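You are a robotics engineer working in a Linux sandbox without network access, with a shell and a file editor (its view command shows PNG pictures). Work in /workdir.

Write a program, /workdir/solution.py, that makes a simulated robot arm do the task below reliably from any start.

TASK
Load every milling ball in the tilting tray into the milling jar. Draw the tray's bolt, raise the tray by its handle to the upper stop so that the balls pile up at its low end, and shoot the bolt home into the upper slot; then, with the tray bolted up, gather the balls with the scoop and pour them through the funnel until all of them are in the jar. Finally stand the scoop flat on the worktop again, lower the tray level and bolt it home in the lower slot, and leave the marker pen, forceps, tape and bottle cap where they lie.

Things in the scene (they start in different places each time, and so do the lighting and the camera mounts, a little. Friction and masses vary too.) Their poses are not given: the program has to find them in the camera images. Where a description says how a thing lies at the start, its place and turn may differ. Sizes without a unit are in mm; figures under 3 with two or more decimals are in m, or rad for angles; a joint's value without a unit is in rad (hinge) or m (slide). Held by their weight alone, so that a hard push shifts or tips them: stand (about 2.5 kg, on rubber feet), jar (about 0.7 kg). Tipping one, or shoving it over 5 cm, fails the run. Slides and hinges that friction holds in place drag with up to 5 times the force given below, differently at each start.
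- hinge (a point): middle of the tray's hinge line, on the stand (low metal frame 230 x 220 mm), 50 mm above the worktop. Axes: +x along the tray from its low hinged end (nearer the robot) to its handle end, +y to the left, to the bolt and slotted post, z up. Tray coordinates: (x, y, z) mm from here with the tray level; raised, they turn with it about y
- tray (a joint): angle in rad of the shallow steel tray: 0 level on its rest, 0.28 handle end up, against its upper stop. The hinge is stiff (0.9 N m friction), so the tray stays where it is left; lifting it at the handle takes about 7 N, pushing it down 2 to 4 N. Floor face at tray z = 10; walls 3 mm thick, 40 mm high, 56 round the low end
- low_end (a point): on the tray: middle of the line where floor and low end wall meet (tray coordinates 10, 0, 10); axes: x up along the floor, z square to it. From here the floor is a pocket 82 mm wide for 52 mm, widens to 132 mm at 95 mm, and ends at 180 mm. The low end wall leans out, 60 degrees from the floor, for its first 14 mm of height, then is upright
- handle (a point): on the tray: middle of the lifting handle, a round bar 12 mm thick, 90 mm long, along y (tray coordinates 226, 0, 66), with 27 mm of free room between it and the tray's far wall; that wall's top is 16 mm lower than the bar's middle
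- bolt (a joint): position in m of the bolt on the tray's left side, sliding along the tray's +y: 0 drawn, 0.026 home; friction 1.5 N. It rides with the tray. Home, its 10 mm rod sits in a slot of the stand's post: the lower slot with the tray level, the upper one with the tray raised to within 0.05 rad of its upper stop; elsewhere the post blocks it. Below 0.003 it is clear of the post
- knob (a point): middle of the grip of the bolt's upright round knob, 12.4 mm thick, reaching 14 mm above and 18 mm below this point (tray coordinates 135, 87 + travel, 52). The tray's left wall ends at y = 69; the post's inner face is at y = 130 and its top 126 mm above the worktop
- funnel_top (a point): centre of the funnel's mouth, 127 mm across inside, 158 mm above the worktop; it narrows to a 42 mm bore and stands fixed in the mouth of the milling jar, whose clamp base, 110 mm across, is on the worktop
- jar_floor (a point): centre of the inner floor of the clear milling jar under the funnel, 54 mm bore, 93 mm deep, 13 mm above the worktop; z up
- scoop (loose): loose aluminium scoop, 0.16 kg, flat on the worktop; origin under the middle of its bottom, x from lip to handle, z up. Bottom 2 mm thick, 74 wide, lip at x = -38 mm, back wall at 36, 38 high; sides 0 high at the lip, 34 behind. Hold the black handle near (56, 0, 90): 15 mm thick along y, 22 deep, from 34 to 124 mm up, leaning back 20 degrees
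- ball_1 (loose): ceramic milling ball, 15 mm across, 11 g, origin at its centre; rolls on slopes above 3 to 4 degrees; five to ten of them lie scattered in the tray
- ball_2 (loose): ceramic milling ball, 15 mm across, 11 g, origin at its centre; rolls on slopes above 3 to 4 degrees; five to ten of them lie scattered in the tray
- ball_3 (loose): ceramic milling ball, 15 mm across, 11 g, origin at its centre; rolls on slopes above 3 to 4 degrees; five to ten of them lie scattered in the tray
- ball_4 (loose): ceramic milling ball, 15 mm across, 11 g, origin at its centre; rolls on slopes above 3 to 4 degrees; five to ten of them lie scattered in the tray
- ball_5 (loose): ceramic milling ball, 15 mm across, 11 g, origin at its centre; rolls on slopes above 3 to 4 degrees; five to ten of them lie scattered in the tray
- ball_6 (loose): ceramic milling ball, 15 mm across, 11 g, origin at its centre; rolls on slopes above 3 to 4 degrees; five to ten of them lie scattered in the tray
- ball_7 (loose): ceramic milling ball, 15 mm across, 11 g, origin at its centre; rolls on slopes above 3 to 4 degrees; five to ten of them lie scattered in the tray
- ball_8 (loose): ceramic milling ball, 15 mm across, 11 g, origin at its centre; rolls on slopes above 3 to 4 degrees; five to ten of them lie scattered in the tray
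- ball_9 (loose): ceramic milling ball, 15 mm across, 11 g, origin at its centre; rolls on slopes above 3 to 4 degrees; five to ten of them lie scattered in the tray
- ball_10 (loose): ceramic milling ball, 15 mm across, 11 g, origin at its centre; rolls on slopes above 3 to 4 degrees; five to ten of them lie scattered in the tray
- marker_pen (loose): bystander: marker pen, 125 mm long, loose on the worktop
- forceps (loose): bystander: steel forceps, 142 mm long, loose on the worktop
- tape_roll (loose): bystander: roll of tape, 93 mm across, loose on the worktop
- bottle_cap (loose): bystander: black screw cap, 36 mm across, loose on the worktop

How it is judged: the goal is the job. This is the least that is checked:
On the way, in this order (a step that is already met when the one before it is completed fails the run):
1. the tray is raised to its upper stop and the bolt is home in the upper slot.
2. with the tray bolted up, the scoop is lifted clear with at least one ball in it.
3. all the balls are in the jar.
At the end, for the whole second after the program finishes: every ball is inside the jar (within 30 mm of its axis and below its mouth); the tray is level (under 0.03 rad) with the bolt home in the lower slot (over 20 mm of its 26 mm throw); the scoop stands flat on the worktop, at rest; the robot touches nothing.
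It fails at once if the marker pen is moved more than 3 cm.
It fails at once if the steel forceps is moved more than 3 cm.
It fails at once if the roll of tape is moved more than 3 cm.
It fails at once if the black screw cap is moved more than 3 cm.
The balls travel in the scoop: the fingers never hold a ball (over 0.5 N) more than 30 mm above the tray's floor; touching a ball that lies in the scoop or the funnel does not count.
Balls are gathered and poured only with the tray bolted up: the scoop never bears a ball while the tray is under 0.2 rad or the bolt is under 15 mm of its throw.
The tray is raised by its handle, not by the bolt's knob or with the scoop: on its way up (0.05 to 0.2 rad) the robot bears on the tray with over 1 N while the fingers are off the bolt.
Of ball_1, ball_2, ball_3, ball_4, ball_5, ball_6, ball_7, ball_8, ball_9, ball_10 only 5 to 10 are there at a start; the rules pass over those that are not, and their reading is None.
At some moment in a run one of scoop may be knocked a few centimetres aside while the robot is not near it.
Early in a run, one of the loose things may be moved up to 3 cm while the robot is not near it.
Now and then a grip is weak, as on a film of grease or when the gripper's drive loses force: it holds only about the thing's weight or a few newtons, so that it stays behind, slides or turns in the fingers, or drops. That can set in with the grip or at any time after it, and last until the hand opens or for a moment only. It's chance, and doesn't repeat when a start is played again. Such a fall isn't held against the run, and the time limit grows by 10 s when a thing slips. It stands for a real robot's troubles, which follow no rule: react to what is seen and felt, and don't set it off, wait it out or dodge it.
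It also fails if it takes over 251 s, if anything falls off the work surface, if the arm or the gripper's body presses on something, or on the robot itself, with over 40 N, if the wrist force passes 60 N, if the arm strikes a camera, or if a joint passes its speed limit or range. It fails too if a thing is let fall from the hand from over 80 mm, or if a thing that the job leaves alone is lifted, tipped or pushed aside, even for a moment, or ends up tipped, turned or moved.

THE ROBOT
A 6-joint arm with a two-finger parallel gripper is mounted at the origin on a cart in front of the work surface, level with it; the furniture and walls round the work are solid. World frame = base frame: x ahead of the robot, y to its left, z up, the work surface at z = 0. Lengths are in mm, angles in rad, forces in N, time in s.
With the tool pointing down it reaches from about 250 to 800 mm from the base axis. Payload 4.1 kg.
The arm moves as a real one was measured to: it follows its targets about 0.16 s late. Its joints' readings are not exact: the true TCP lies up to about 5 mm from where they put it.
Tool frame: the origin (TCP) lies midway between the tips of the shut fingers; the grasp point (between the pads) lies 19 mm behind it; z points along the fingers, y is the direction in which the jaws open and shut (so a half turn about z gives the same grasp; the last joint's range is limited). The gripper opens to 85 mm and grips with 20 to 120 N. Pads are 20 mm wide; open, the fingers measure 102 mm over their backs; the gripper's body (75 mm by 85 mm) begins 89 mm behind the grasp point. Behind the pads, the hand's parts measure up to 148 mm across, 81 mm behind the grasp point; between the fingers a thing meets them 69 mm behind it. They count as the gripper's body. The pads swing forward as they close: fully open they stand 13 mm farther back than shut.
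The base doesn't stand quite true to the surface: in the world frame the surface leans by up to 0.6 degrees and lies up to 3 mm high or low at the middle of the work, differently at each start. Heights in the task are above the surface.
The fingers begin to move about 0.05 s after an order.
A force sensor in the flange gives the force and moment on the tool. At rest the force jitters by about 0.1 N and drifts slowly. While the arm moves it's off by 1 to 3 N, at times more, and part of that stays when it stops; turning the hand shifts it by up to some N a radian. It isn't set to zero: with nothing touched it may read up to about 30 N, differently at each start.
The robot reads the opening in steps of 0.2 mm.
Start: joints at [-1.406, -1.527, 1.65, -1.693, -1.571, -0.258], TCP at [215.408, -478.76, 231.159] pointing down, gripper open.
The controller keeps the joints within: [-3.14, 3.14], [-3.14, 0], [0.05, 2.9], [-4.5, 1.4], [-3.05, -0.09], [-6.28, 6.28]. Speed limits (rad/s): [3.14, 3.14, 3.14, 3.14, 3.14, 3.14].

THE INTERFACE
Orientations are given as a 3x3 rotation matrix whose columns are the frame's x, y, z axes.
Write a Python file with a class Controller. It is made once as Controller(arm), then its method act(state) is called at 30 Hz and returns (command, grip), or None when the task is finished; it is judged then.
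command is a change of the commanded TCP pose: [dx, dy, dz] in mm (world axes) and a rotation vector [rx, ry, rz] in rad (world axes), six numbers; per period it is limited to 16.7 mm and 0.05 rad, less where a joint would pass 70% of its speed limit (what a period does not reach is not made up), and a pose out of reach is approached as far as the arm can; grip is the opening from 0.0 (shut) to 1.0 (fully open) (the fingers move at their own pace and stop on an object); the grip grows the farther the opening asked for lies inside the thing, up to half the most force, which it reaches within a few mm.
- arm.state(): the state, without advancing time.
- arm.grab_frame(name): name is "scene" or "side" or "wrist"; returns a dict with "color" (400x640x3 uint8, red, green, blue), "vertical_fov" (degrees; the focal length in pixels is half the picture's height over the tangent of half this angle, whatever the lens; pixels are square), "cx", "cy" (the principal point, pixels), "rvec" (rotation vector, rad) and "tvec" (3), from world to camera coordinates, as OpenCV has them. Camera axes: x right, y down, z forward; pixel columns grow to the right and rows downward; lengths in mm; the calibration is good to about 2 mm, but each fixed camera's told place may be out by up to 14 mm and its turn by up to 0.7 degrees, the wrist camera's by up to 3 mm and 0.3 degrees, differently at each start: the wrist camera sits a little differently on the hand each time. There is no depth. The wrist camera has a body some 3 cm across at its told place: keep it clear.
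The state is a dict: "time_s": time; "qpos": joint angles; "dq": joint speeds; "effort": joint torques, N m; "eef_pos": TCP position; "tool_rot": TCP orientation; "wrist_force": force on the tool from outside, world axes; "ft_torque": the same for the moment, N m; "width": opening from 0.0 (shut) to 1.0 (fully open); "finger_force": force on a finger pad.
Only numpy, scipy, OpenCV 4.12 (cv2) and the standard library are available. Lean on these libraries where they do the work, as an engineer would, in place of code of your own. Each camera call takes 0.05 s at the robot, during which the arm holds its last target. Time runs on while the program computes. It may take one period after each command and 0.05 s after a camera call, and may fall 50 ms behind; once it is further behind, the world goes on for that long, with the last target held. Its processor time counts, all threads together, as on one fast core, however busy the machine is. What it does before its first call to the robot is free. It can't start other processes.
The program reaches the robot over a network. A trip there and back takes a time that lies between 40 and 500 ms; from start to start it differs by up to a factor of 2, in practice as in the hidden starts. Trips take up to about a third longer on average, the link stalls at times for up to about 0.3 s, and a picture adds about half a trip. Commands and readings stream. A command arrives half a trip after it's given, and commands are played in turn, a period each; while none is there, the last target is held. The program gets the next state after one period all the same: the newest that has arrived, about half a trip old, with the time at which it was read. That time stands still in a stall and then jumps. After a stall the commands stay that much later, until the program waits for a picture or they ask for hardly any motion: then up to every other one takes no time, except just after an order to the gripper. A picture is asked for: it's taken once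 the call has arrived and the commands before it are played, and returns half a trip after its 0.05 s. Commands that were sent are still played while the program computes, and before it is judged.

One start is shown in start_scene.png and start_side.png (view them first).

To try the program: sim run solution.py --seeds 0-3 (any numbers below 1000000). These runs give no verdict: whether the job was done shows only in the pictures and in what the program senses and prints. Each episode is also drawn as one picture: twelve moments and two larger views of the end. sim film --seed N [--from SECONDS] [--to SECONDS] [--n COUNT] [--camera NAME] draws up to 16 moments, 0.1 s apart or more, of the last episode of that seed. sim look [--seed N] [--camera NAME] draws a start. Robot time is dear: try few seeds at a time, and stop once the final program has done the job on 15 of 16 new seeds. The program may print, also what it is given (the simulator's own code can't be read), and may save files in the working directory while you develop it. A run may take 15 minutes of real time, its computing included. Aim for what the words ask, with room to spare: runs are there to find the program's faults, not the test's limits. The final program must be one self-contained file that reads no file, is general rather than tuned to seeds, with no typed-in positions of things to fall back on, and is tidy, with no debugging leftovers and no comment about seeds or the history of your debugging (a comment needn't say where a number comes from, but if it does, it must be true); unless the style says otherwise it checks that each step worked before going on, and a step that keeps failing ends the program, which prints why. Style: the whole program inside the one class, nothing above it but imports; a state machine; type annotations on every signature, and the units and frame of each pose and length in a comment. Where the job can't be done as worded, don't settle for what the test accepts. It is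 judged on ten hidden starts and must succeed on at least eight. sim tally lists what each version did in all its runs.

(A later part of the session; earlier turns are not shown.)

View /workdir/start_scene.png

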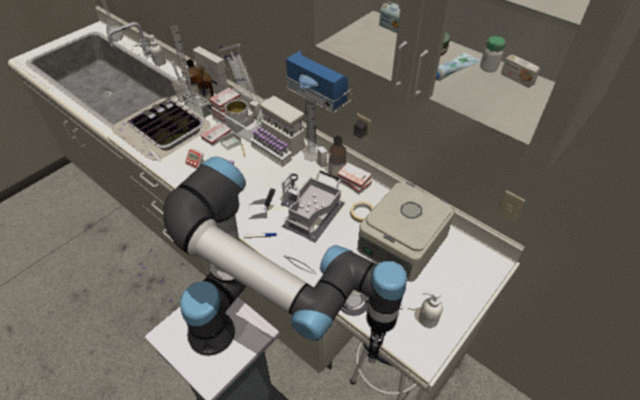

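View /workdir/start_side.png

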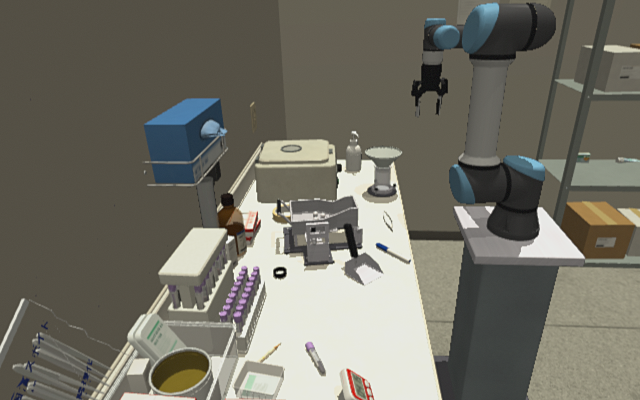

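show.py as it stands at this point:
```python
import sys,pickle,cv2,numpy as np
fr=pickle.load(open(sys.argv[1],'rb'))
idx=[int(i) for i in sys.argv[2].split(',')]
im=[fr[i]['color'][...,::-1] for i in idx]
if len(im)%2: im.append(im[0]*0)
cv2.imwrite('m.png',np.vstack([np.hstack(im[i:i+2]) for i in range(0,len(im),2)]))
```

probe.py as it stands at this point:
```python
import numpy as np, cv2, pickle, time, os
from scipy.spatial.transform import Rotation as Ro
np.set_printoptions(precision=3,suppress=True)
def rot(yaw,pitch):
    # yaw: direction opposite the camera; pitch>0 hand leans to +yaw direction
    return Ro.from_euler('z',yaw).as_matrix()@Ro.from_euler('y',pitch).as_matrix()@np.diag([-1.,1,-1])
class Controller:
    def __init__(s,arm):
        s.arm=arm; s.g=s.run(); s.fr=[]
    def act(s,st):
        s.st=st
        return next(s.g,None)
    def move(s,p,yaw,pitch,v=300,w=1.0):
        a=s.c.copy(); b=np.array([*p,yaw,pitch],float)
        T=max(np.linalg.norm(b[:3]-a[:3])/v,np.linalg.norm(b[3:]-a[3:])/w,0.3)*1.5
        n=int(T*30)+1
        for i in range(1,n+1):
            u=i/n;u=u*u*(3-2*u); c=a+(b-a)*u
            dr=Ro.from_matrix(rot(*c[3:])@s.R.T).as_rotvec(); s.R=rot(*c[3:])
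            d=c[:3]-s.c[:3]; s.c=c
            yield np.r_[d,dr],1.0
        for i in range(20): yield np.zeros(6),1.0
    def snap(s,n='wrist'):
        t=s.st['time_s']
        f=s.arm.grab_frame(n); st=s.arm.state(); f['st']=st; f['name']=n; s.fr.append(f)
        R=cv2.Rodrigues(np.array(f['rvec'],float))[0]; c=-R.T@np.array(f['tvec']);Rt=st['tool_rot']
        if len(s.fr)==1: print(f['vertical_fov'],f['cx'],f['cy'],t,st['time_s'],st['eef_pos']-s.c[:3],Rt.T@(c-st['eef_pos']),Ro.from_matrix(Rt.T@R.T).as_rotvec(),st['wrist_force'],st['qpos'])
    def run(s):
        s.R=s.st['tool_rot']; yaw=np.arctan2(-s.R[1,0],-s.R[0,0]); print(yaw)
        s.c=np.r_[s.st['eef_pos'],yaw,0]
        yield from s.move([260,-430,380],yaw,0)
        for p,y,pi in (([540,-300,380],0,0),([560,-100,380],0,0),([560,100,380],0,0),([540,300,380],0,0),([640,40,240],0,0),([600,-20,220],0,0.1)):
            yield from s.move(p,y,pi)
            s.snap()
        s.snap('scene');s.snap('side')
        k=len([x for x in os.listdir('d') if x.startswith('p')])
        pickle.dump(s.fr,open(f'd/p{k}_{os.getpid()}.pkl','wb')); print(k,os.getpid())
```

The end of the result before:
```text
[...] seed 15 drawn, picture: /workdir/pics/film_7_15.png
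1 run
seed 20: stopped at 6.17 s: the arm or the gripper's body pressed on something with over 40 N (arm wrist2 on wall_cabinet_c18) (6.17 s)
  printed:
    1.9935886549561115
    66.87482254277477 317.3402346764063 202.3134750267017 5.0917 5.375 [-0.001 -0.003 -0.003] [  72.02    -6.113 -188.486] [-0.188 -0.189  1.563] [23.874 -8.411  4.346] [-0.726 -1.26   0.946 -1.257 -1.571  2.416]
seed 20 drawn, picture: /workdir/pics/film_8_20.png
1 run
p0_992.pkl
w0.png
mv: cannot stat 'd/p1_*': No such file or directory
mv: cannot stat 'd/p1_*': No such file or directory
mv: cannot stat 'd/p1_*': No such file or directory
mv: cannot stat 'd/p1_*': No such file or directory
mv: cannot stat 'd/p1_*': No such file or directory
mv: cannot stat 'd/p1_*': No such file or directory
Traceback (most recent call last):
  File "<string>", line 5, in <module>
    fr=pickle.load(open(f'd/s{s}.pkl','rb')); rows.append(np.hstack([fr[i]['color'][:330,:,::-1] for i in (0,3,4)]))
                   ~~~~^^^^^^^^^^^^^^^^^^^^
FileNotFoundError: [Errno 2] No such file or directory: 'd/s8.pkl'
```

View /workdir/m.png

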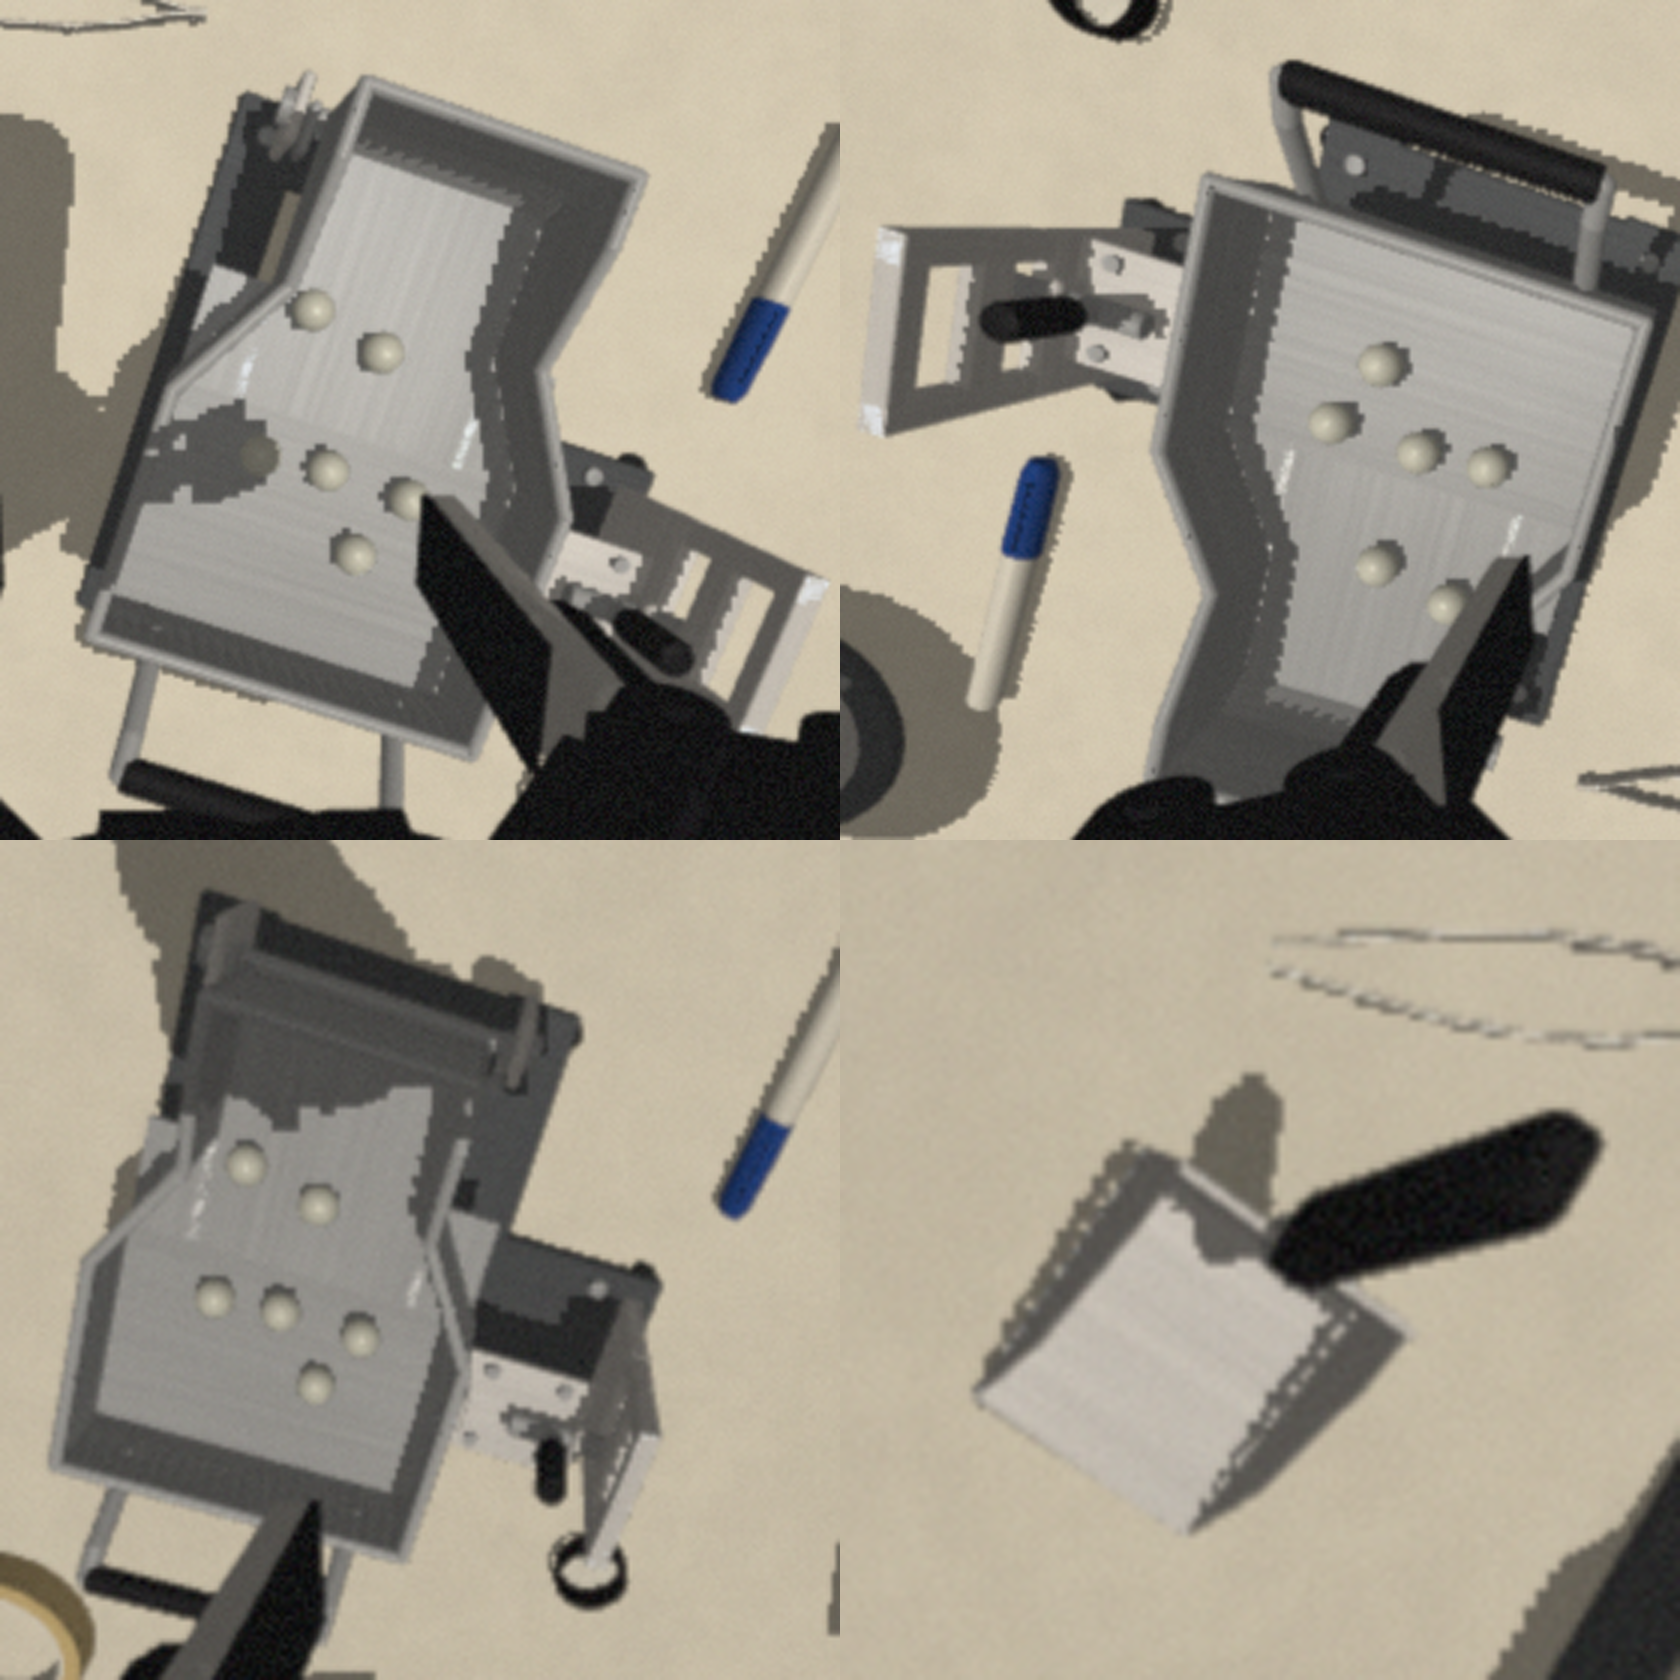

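```bash
cd /workdir; cp probe.py probe_s.py; python3 - <<'E'
s=open('probe.py').read()
a=s.index("        for p,y,pi in"); b=s.index("        k=len(")
s=s[:a]+"""        for p,y,pi in (([400,-300,380],0,-0.9),([400,-100,380],0,-0.9),([420,200,380],0,-0.9),([420,200,450],0,-1.2),([420,-100,450],0,-1.2),([420,-300,450],0,-1.2)):
            yield from s.move(p,y,pi)
            s.snap()
        s.snap('scene');s.snap('side')
"""+s[b:]
s=s.replace("[260,-430,380]","[260,-430,380]").replace("[400,-300,380]","[520,-300,380]").replace("[400,-100,380]","[540,-100,380]").replace("[420,200,380]","[540,200,380]").replace(",([420,200,450],0,-1.2),([420,-100,450],0,-1.2),([420,-300,450],0,-1.2)","")
open('probe.py','w').write(s)
E
sim run probe.py --seeds 8; mv d/p1_* d/cab.pkl; python3 show.py d/cab.pkl 0,1,2,3,4
```

View /workdir/m.png

View /workdir/pics/film_3_8.png

```text
seed 8: ran (11.95 s)
  peaks (forces smoothed over 0.04 s; joint_speed as a share of its limit): {'wrist_N': 1.2, 'joint_speed': 0.34}
  printed:
    1.993588654662052
    66.87482254277477 317.3402346764063 202.3134750267017 5.4 5.6667 [-0.001  0.004 -0.005] [  72.016   -6.126 -188.484] [-0.188 -0.189  1.563] [-0.517  6.591 13.316] [-1.156 -1.787  1.919 -2.172 -0.771  2.187]
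    1 1370
seed 8 drawn, picture: /workdir/pics/film_9_8.png
1 run
```

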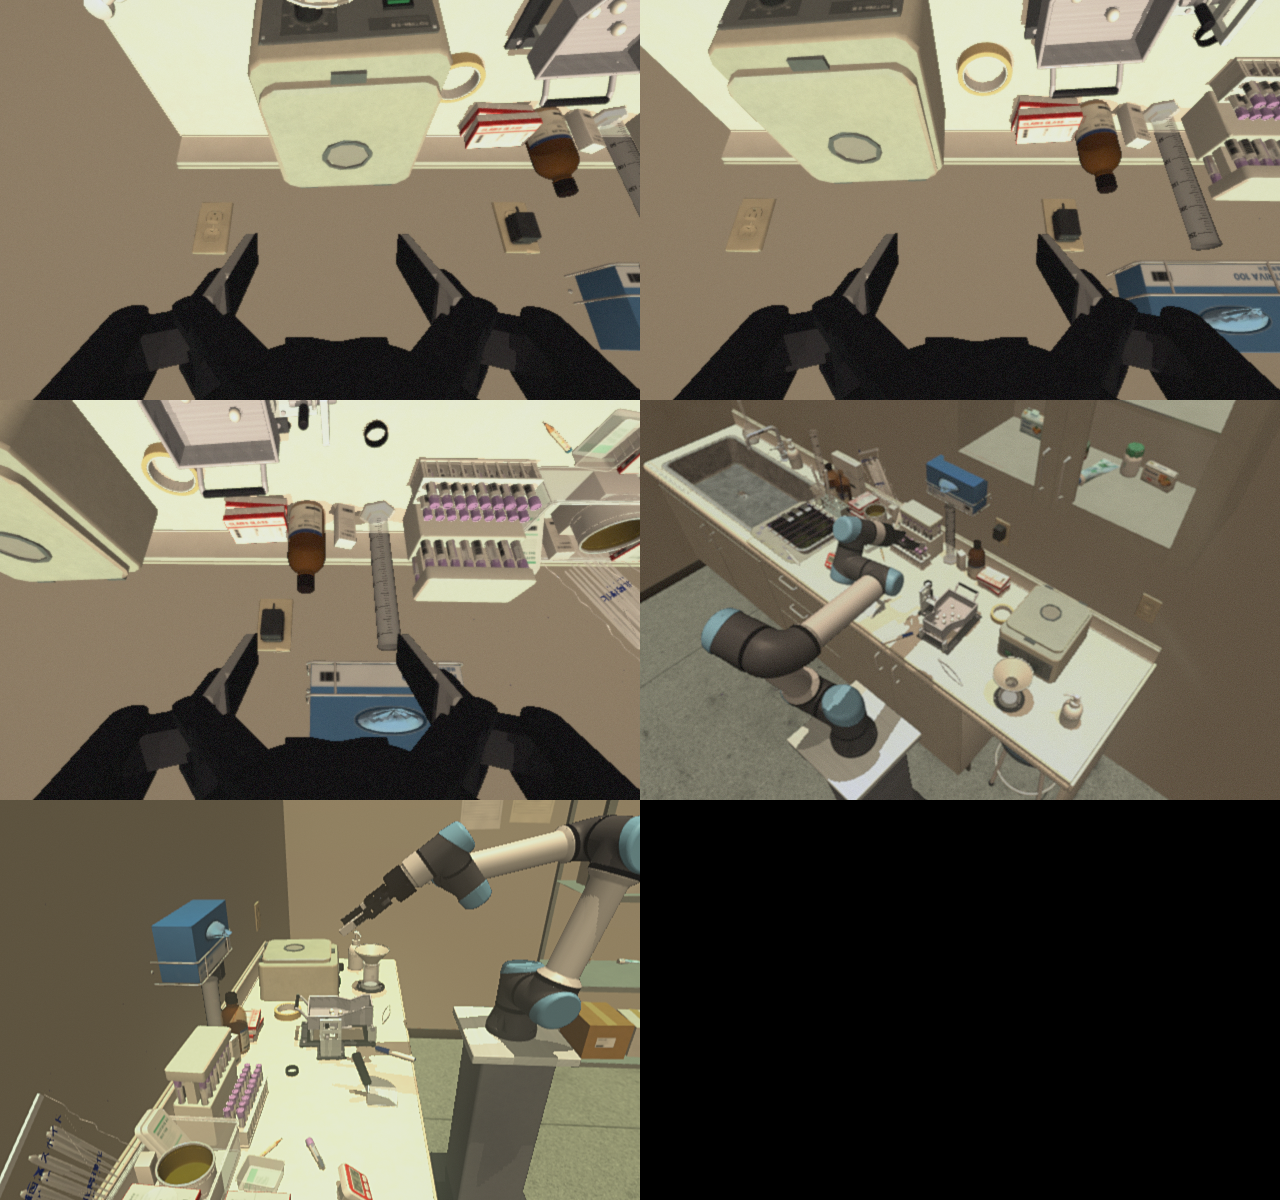

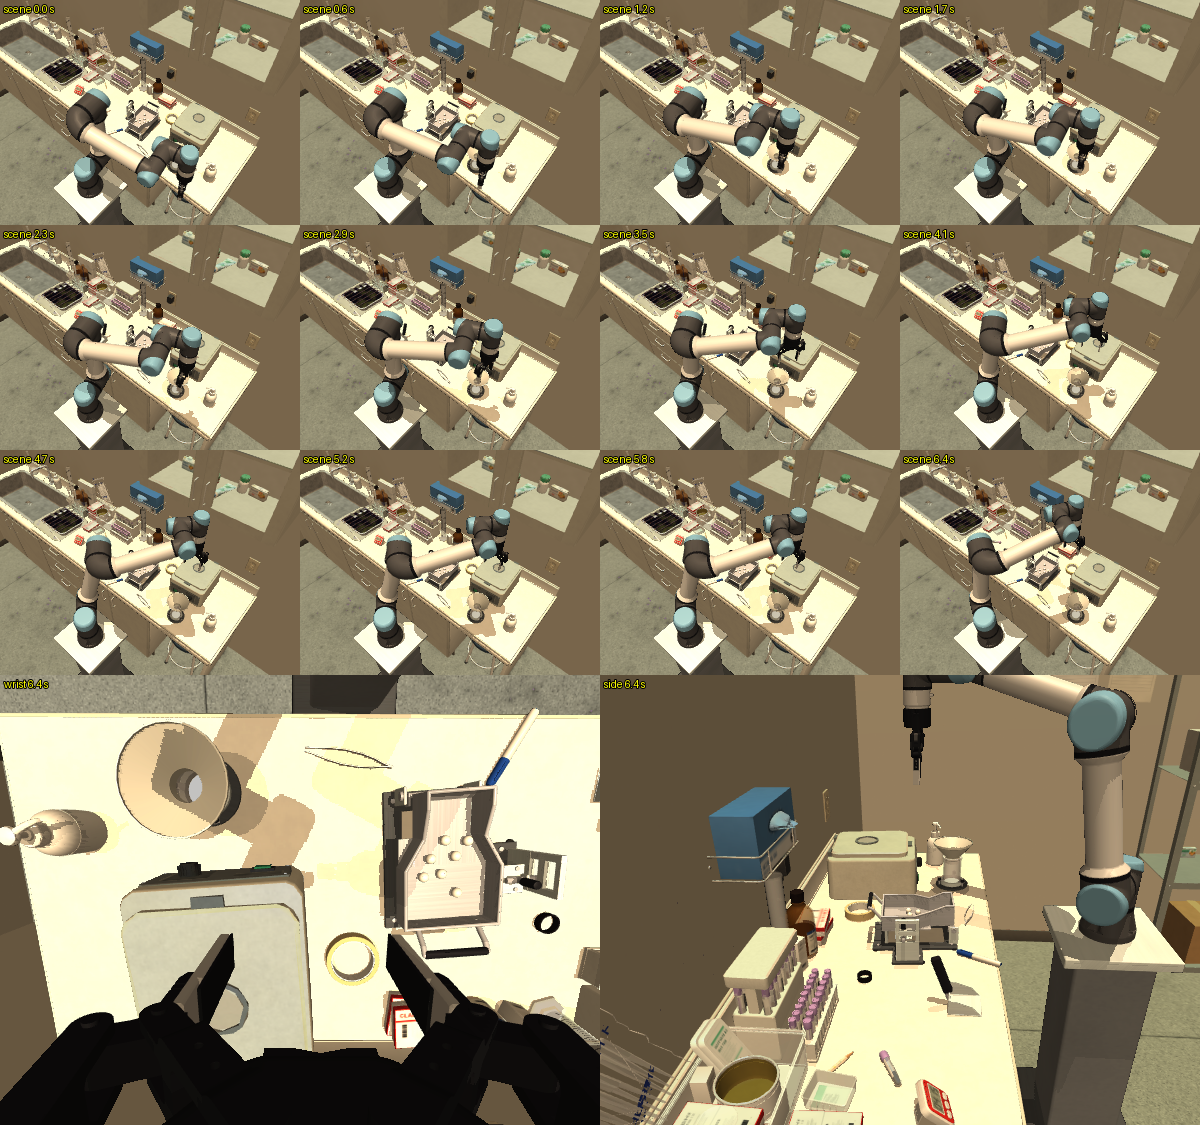

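```bash
cd /workdir; python3 -c "
import pickle,cv2,numpy as np
np.set_printoptions(precision=0,suppress=True)
fr=pickle.load(open('d/cab.pkl','rb'))
f=fr[3]
cv2.imwrite('m.png',cv2.resize(np.clip(f['color'][:220,280:,::-1]*1.6,0,255).astype('uint8'),None,fx=4,fy=4,interpolation=cv2.INTER_CUBIC))
def ray(f,u,v):
    R=cv2.Rodrigues(f['rvec'])[0];F=200/np.tan(np.radians(f['vertical_fov']/2));return -R.T@f['tvec'],R.T@[(u-f['cx'])/F,(v-f['cy'])/F,1]
for u,v in ((318,55),(540,147),(555,100),(405,50),(403,85),(428,58),(422,97)):
    c,d=ray(f,u,v); print(u,v,[c+d*(x-c[0])/d[0] for x in (580,610,640,900)])
c,d=ray(fr[0],180,137); print(c-d*c[2]/d[2])
c,d=ray(fr[4],200,0); print([c+d*(x-c[1])/d[1] for x in (200,-200,-500)])
"
```

View /workdir/m.png

```text
318 55 [array([580.,  35., 752.]), array([610.,  60., 728.]), array([640.,  85., 705.]), array([900., 301., 499.])]
540 147 [array([ 580., -591.,  784.]), array([ 610., -587.,  762.]), array([ 640., -582.,  739.]), array([ 900., -545.,  543.])]
555 100 [array([ 580., -578.,  901.]), array([ 610., -574.,  882.]), array([ 640., -569.,  863.]), array([ 900., -528.,  701.])]
405 50 [array([ 580., -229.,  872.]), array([ 610., -212.,  852.]), array([ 640., -196.,  833.]), array([900., -55., 661.])]
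403 85 [array([ 580., -239.,  781.]), array([ 610., -223.,  758.]), array([ 640., -207.,  735.]), array([900., -69., 538.])]
428 58 [array([ 580., -290.,  876.]), array([ 610., -276.,  857.]), array([ 640., -262.,  837.]), array([ 900., -138.,  667.])]
422 97 [array([ 580., -296.,  772.]), array([ 610., -282.,  749.]), array([ 640., -267.,  726.]), array([ 900., -146.,  526.])]
[ 915. -632.    0.]
[array([840., 200., 683.]), array([ 980., -200.,  679.]), array([1086., -500.,  676.])]
```

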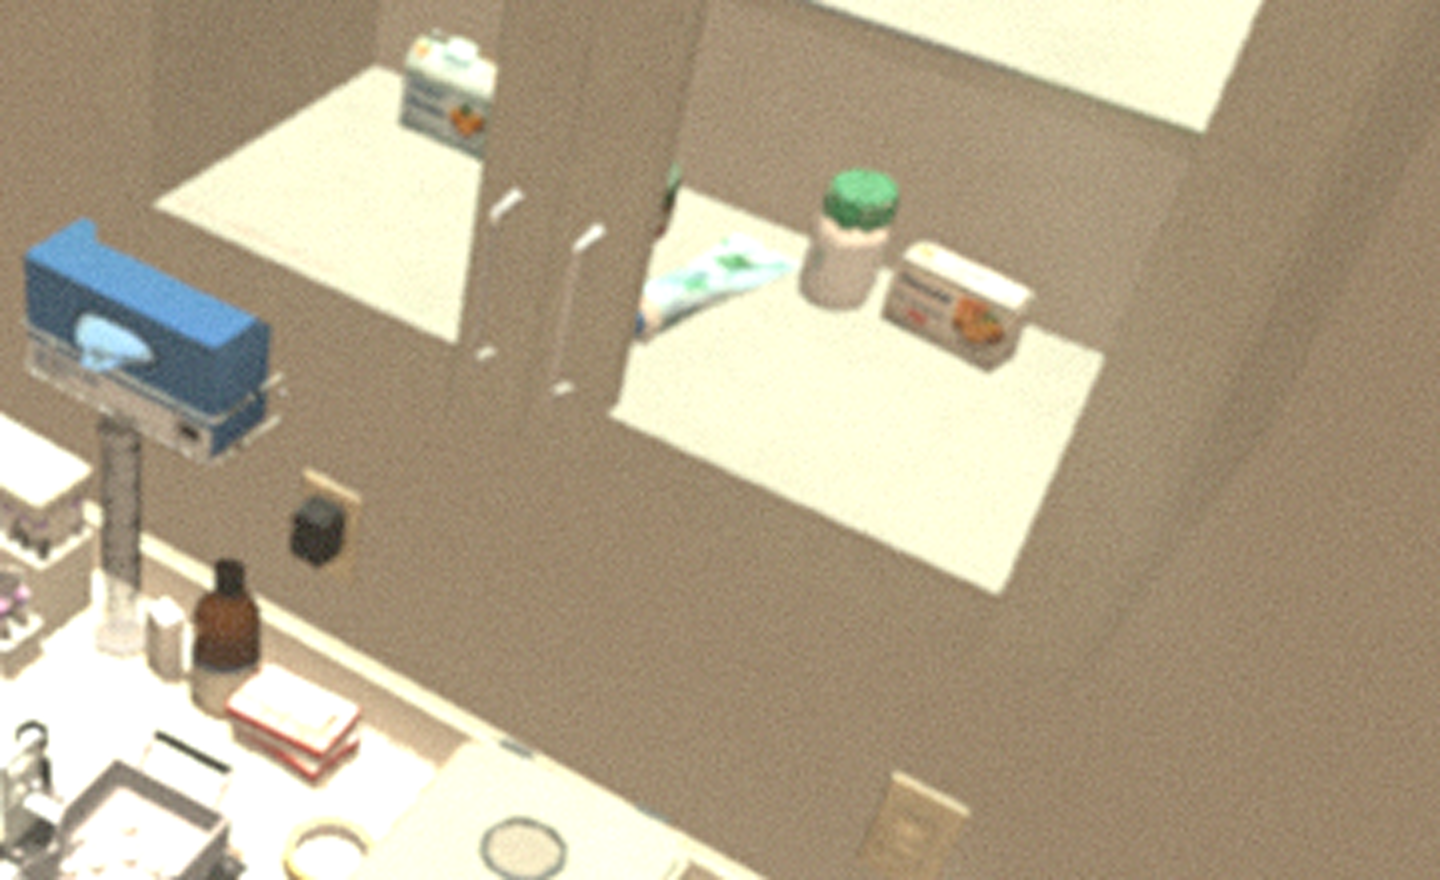

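```bash
cd /workdir; cp probe_s.py probe.py; python3 - <<'E'
s=open('probe.py').read()
s=s.replace("([540,-300,380],0,0),([560,-100,380],0,0),([560,100,380],0,0),([540,300,380],0,0)","([490,-300,380],0,-.22),([500,-100,380],0,-.22),([500,100,380],0,-.22),([490,300,380],0,-.22),([520,150,280],0,0)")
open('probe.py','w').write(s)
E
rm -f d/p1_*
for s in 8 10 11 13 15 20; do sim run probe.py --seeds $s | head -1; mv d/p1_* d/s$s.pkl || break; done; ls d
python3 -c "
import pickle,cv2,numpy as np
rows=[]
for s in (8,10,11,13,15,20):
    fr=pickle.load(open(f'd/s{s}.pkl','rb')); rows.append(np.hstack([fr[i]['color'][:330,:,::-1] for i in (0,3,5)]))
cv2.imwrite('m.png',np.vstack(rows))"
```

View /workdir/m.png

```text
seed 8: ran (18.4 s)
seed 10: ran (17.83 s)
seed 11: ran (18.22 s)
seed 13: ran (17.9 s)
seed 15: ran (18.46 s)
seed 20: ran (18.55 s)
cab.pkl
p0_992.pkl
s10.pkl
s11.pkl
s13.pkl
s15.pkl
s20.pkl
s8.pkl
w0.png
```

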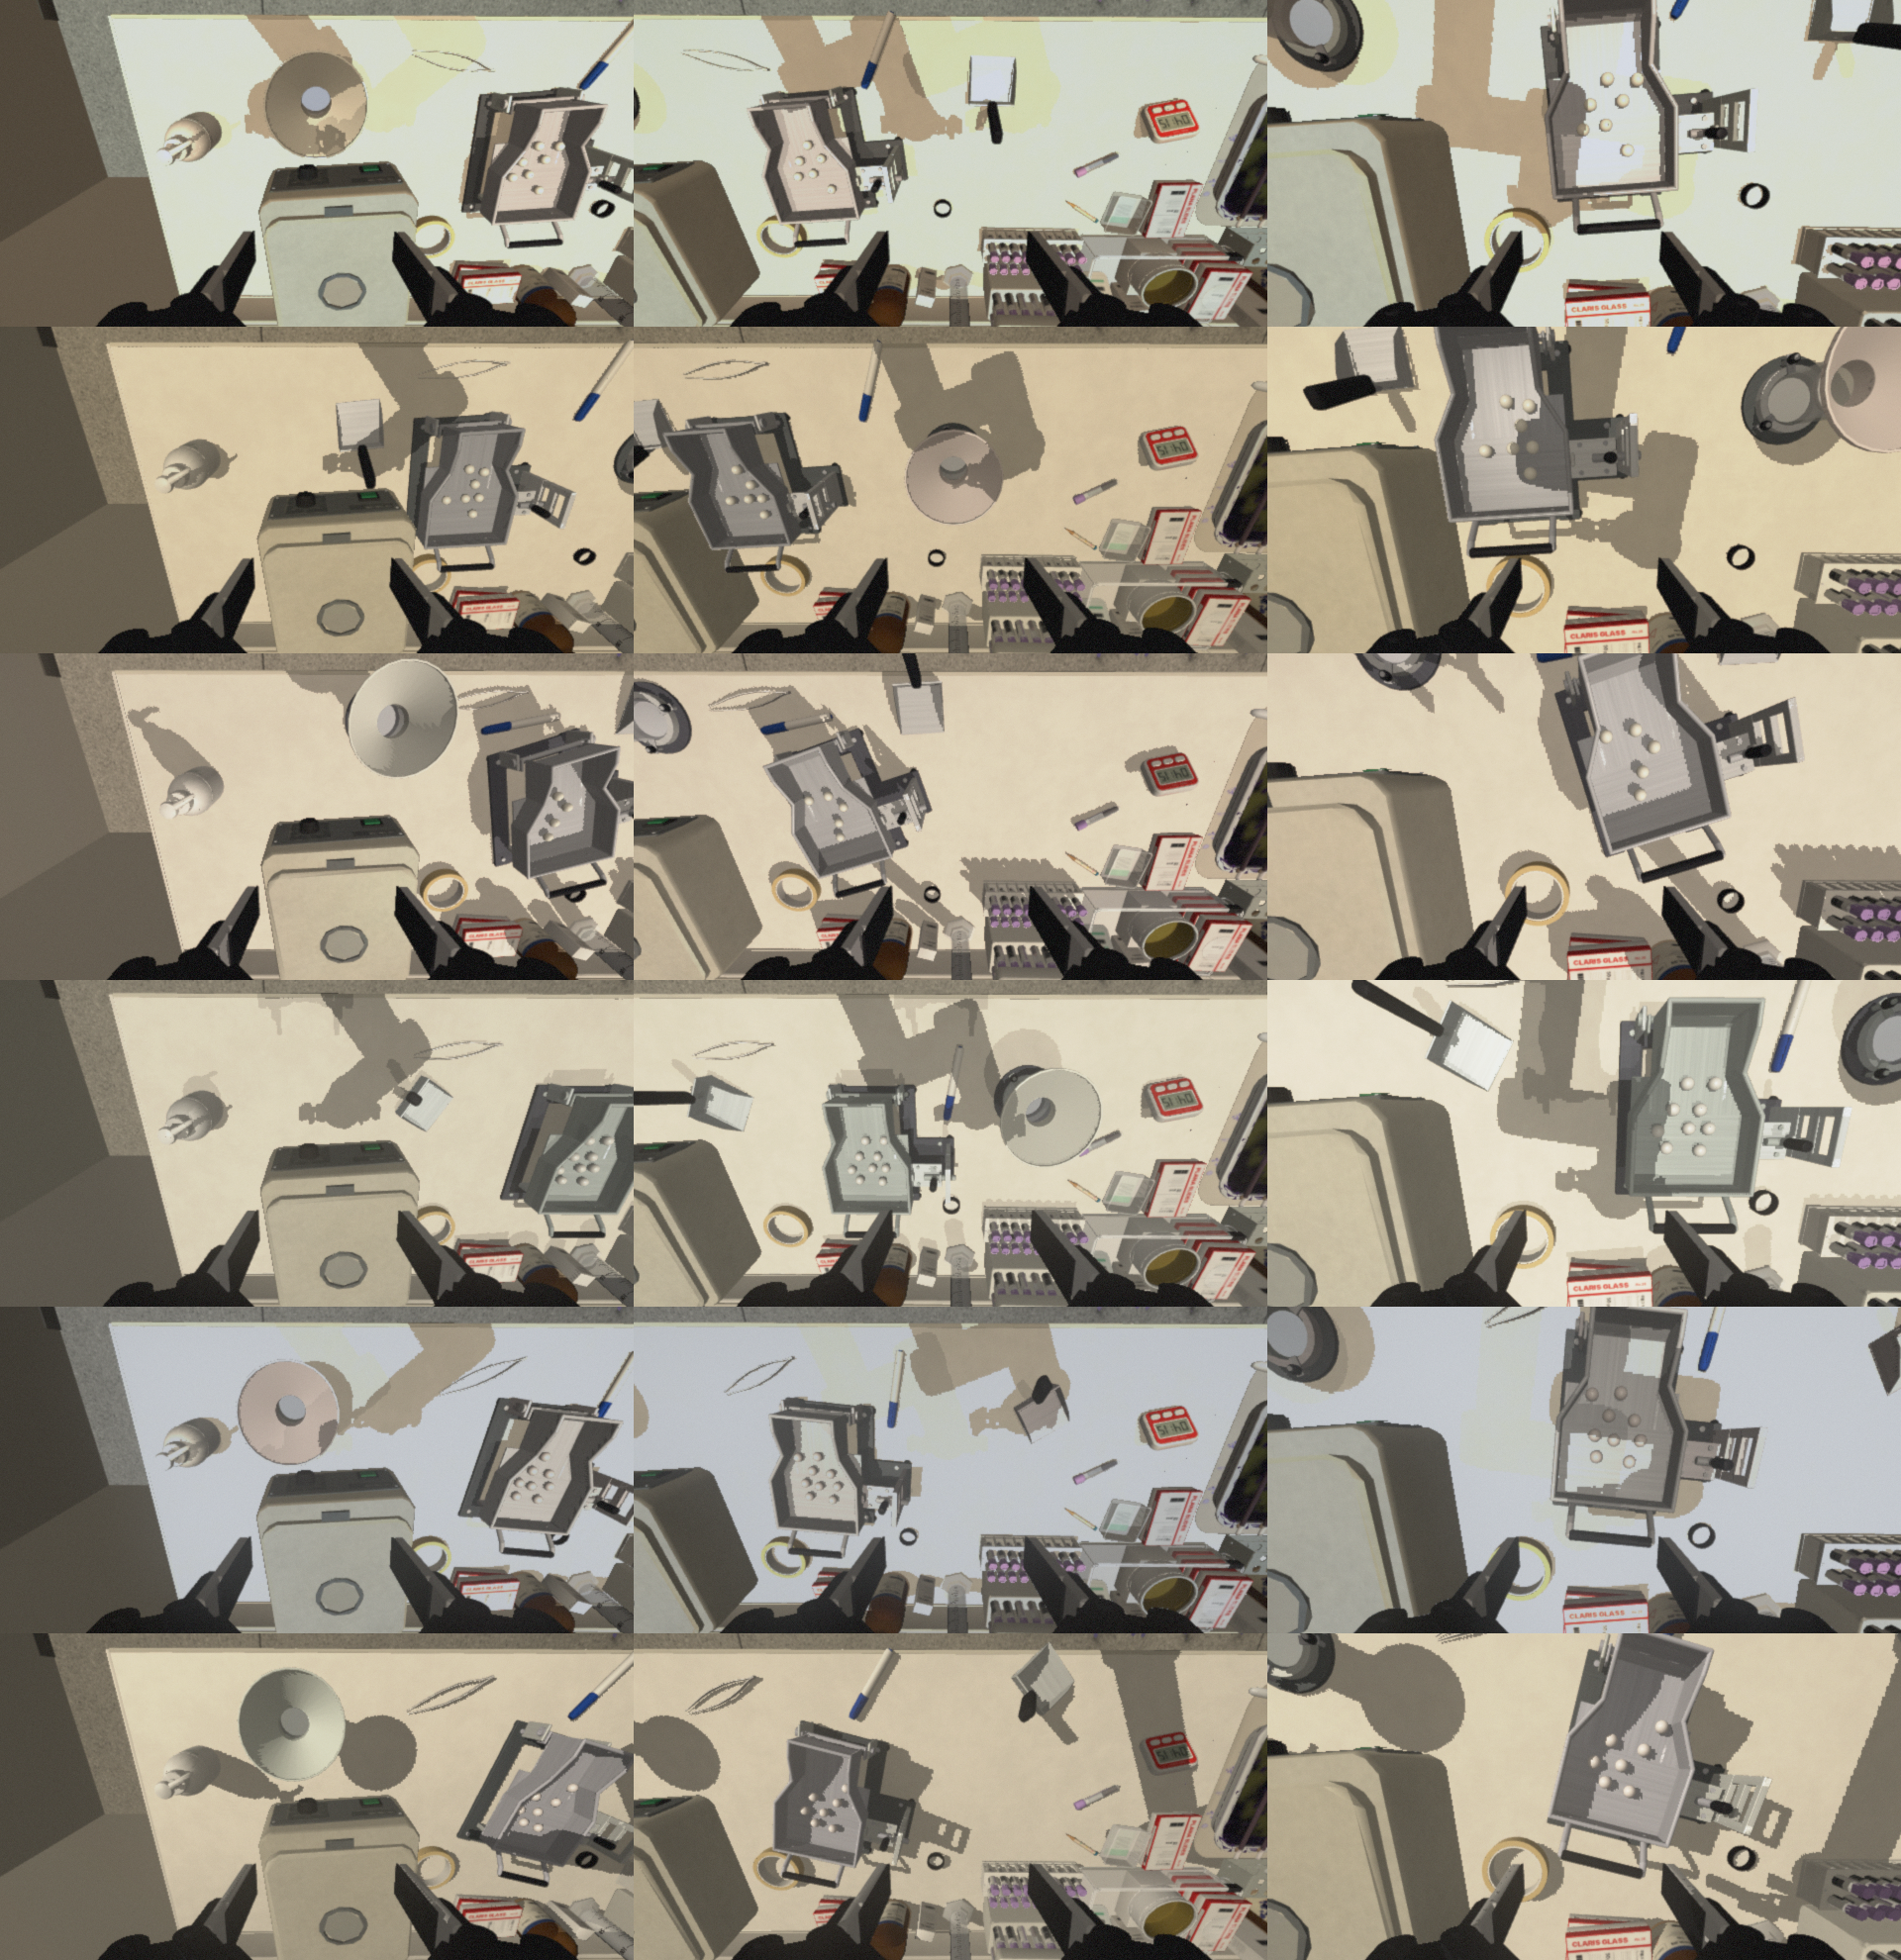

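```bash
cd /workdir; python3 -c "
import pickle,cv2,numpy as np,glob
L=lambda s:pickle.load(open(f'd/s{s}.pkl','rb'))
def z(f,x,y,w,h,k):
    im=(255*(f['color'][y:y+h,x:x+w,::-1]/255.)**0.6).astype('uint8')
    return cv2.resize(im,None,fx=k,fy=k,interpolation=cv2.INTER_CUBIC)
a,b,c=L(13),L(8),L(10)
cv2.imwrite('m.png',np.vstack([np.hstack([z(a[0],180,215,280,120,3),z(b[5],180,215,280,120,3)]),np.hstack([z(a[5],80,0,210,140,4),z(c[5],20,0,140,93,6)[:558].repeat(1,0)[np.r_[0:558,557,557]]]),np.hstack([z(a[5],340,0,280,280,3),z(c[6],150,0,280,280,3)])]))
"
```

View /workdir/m.png

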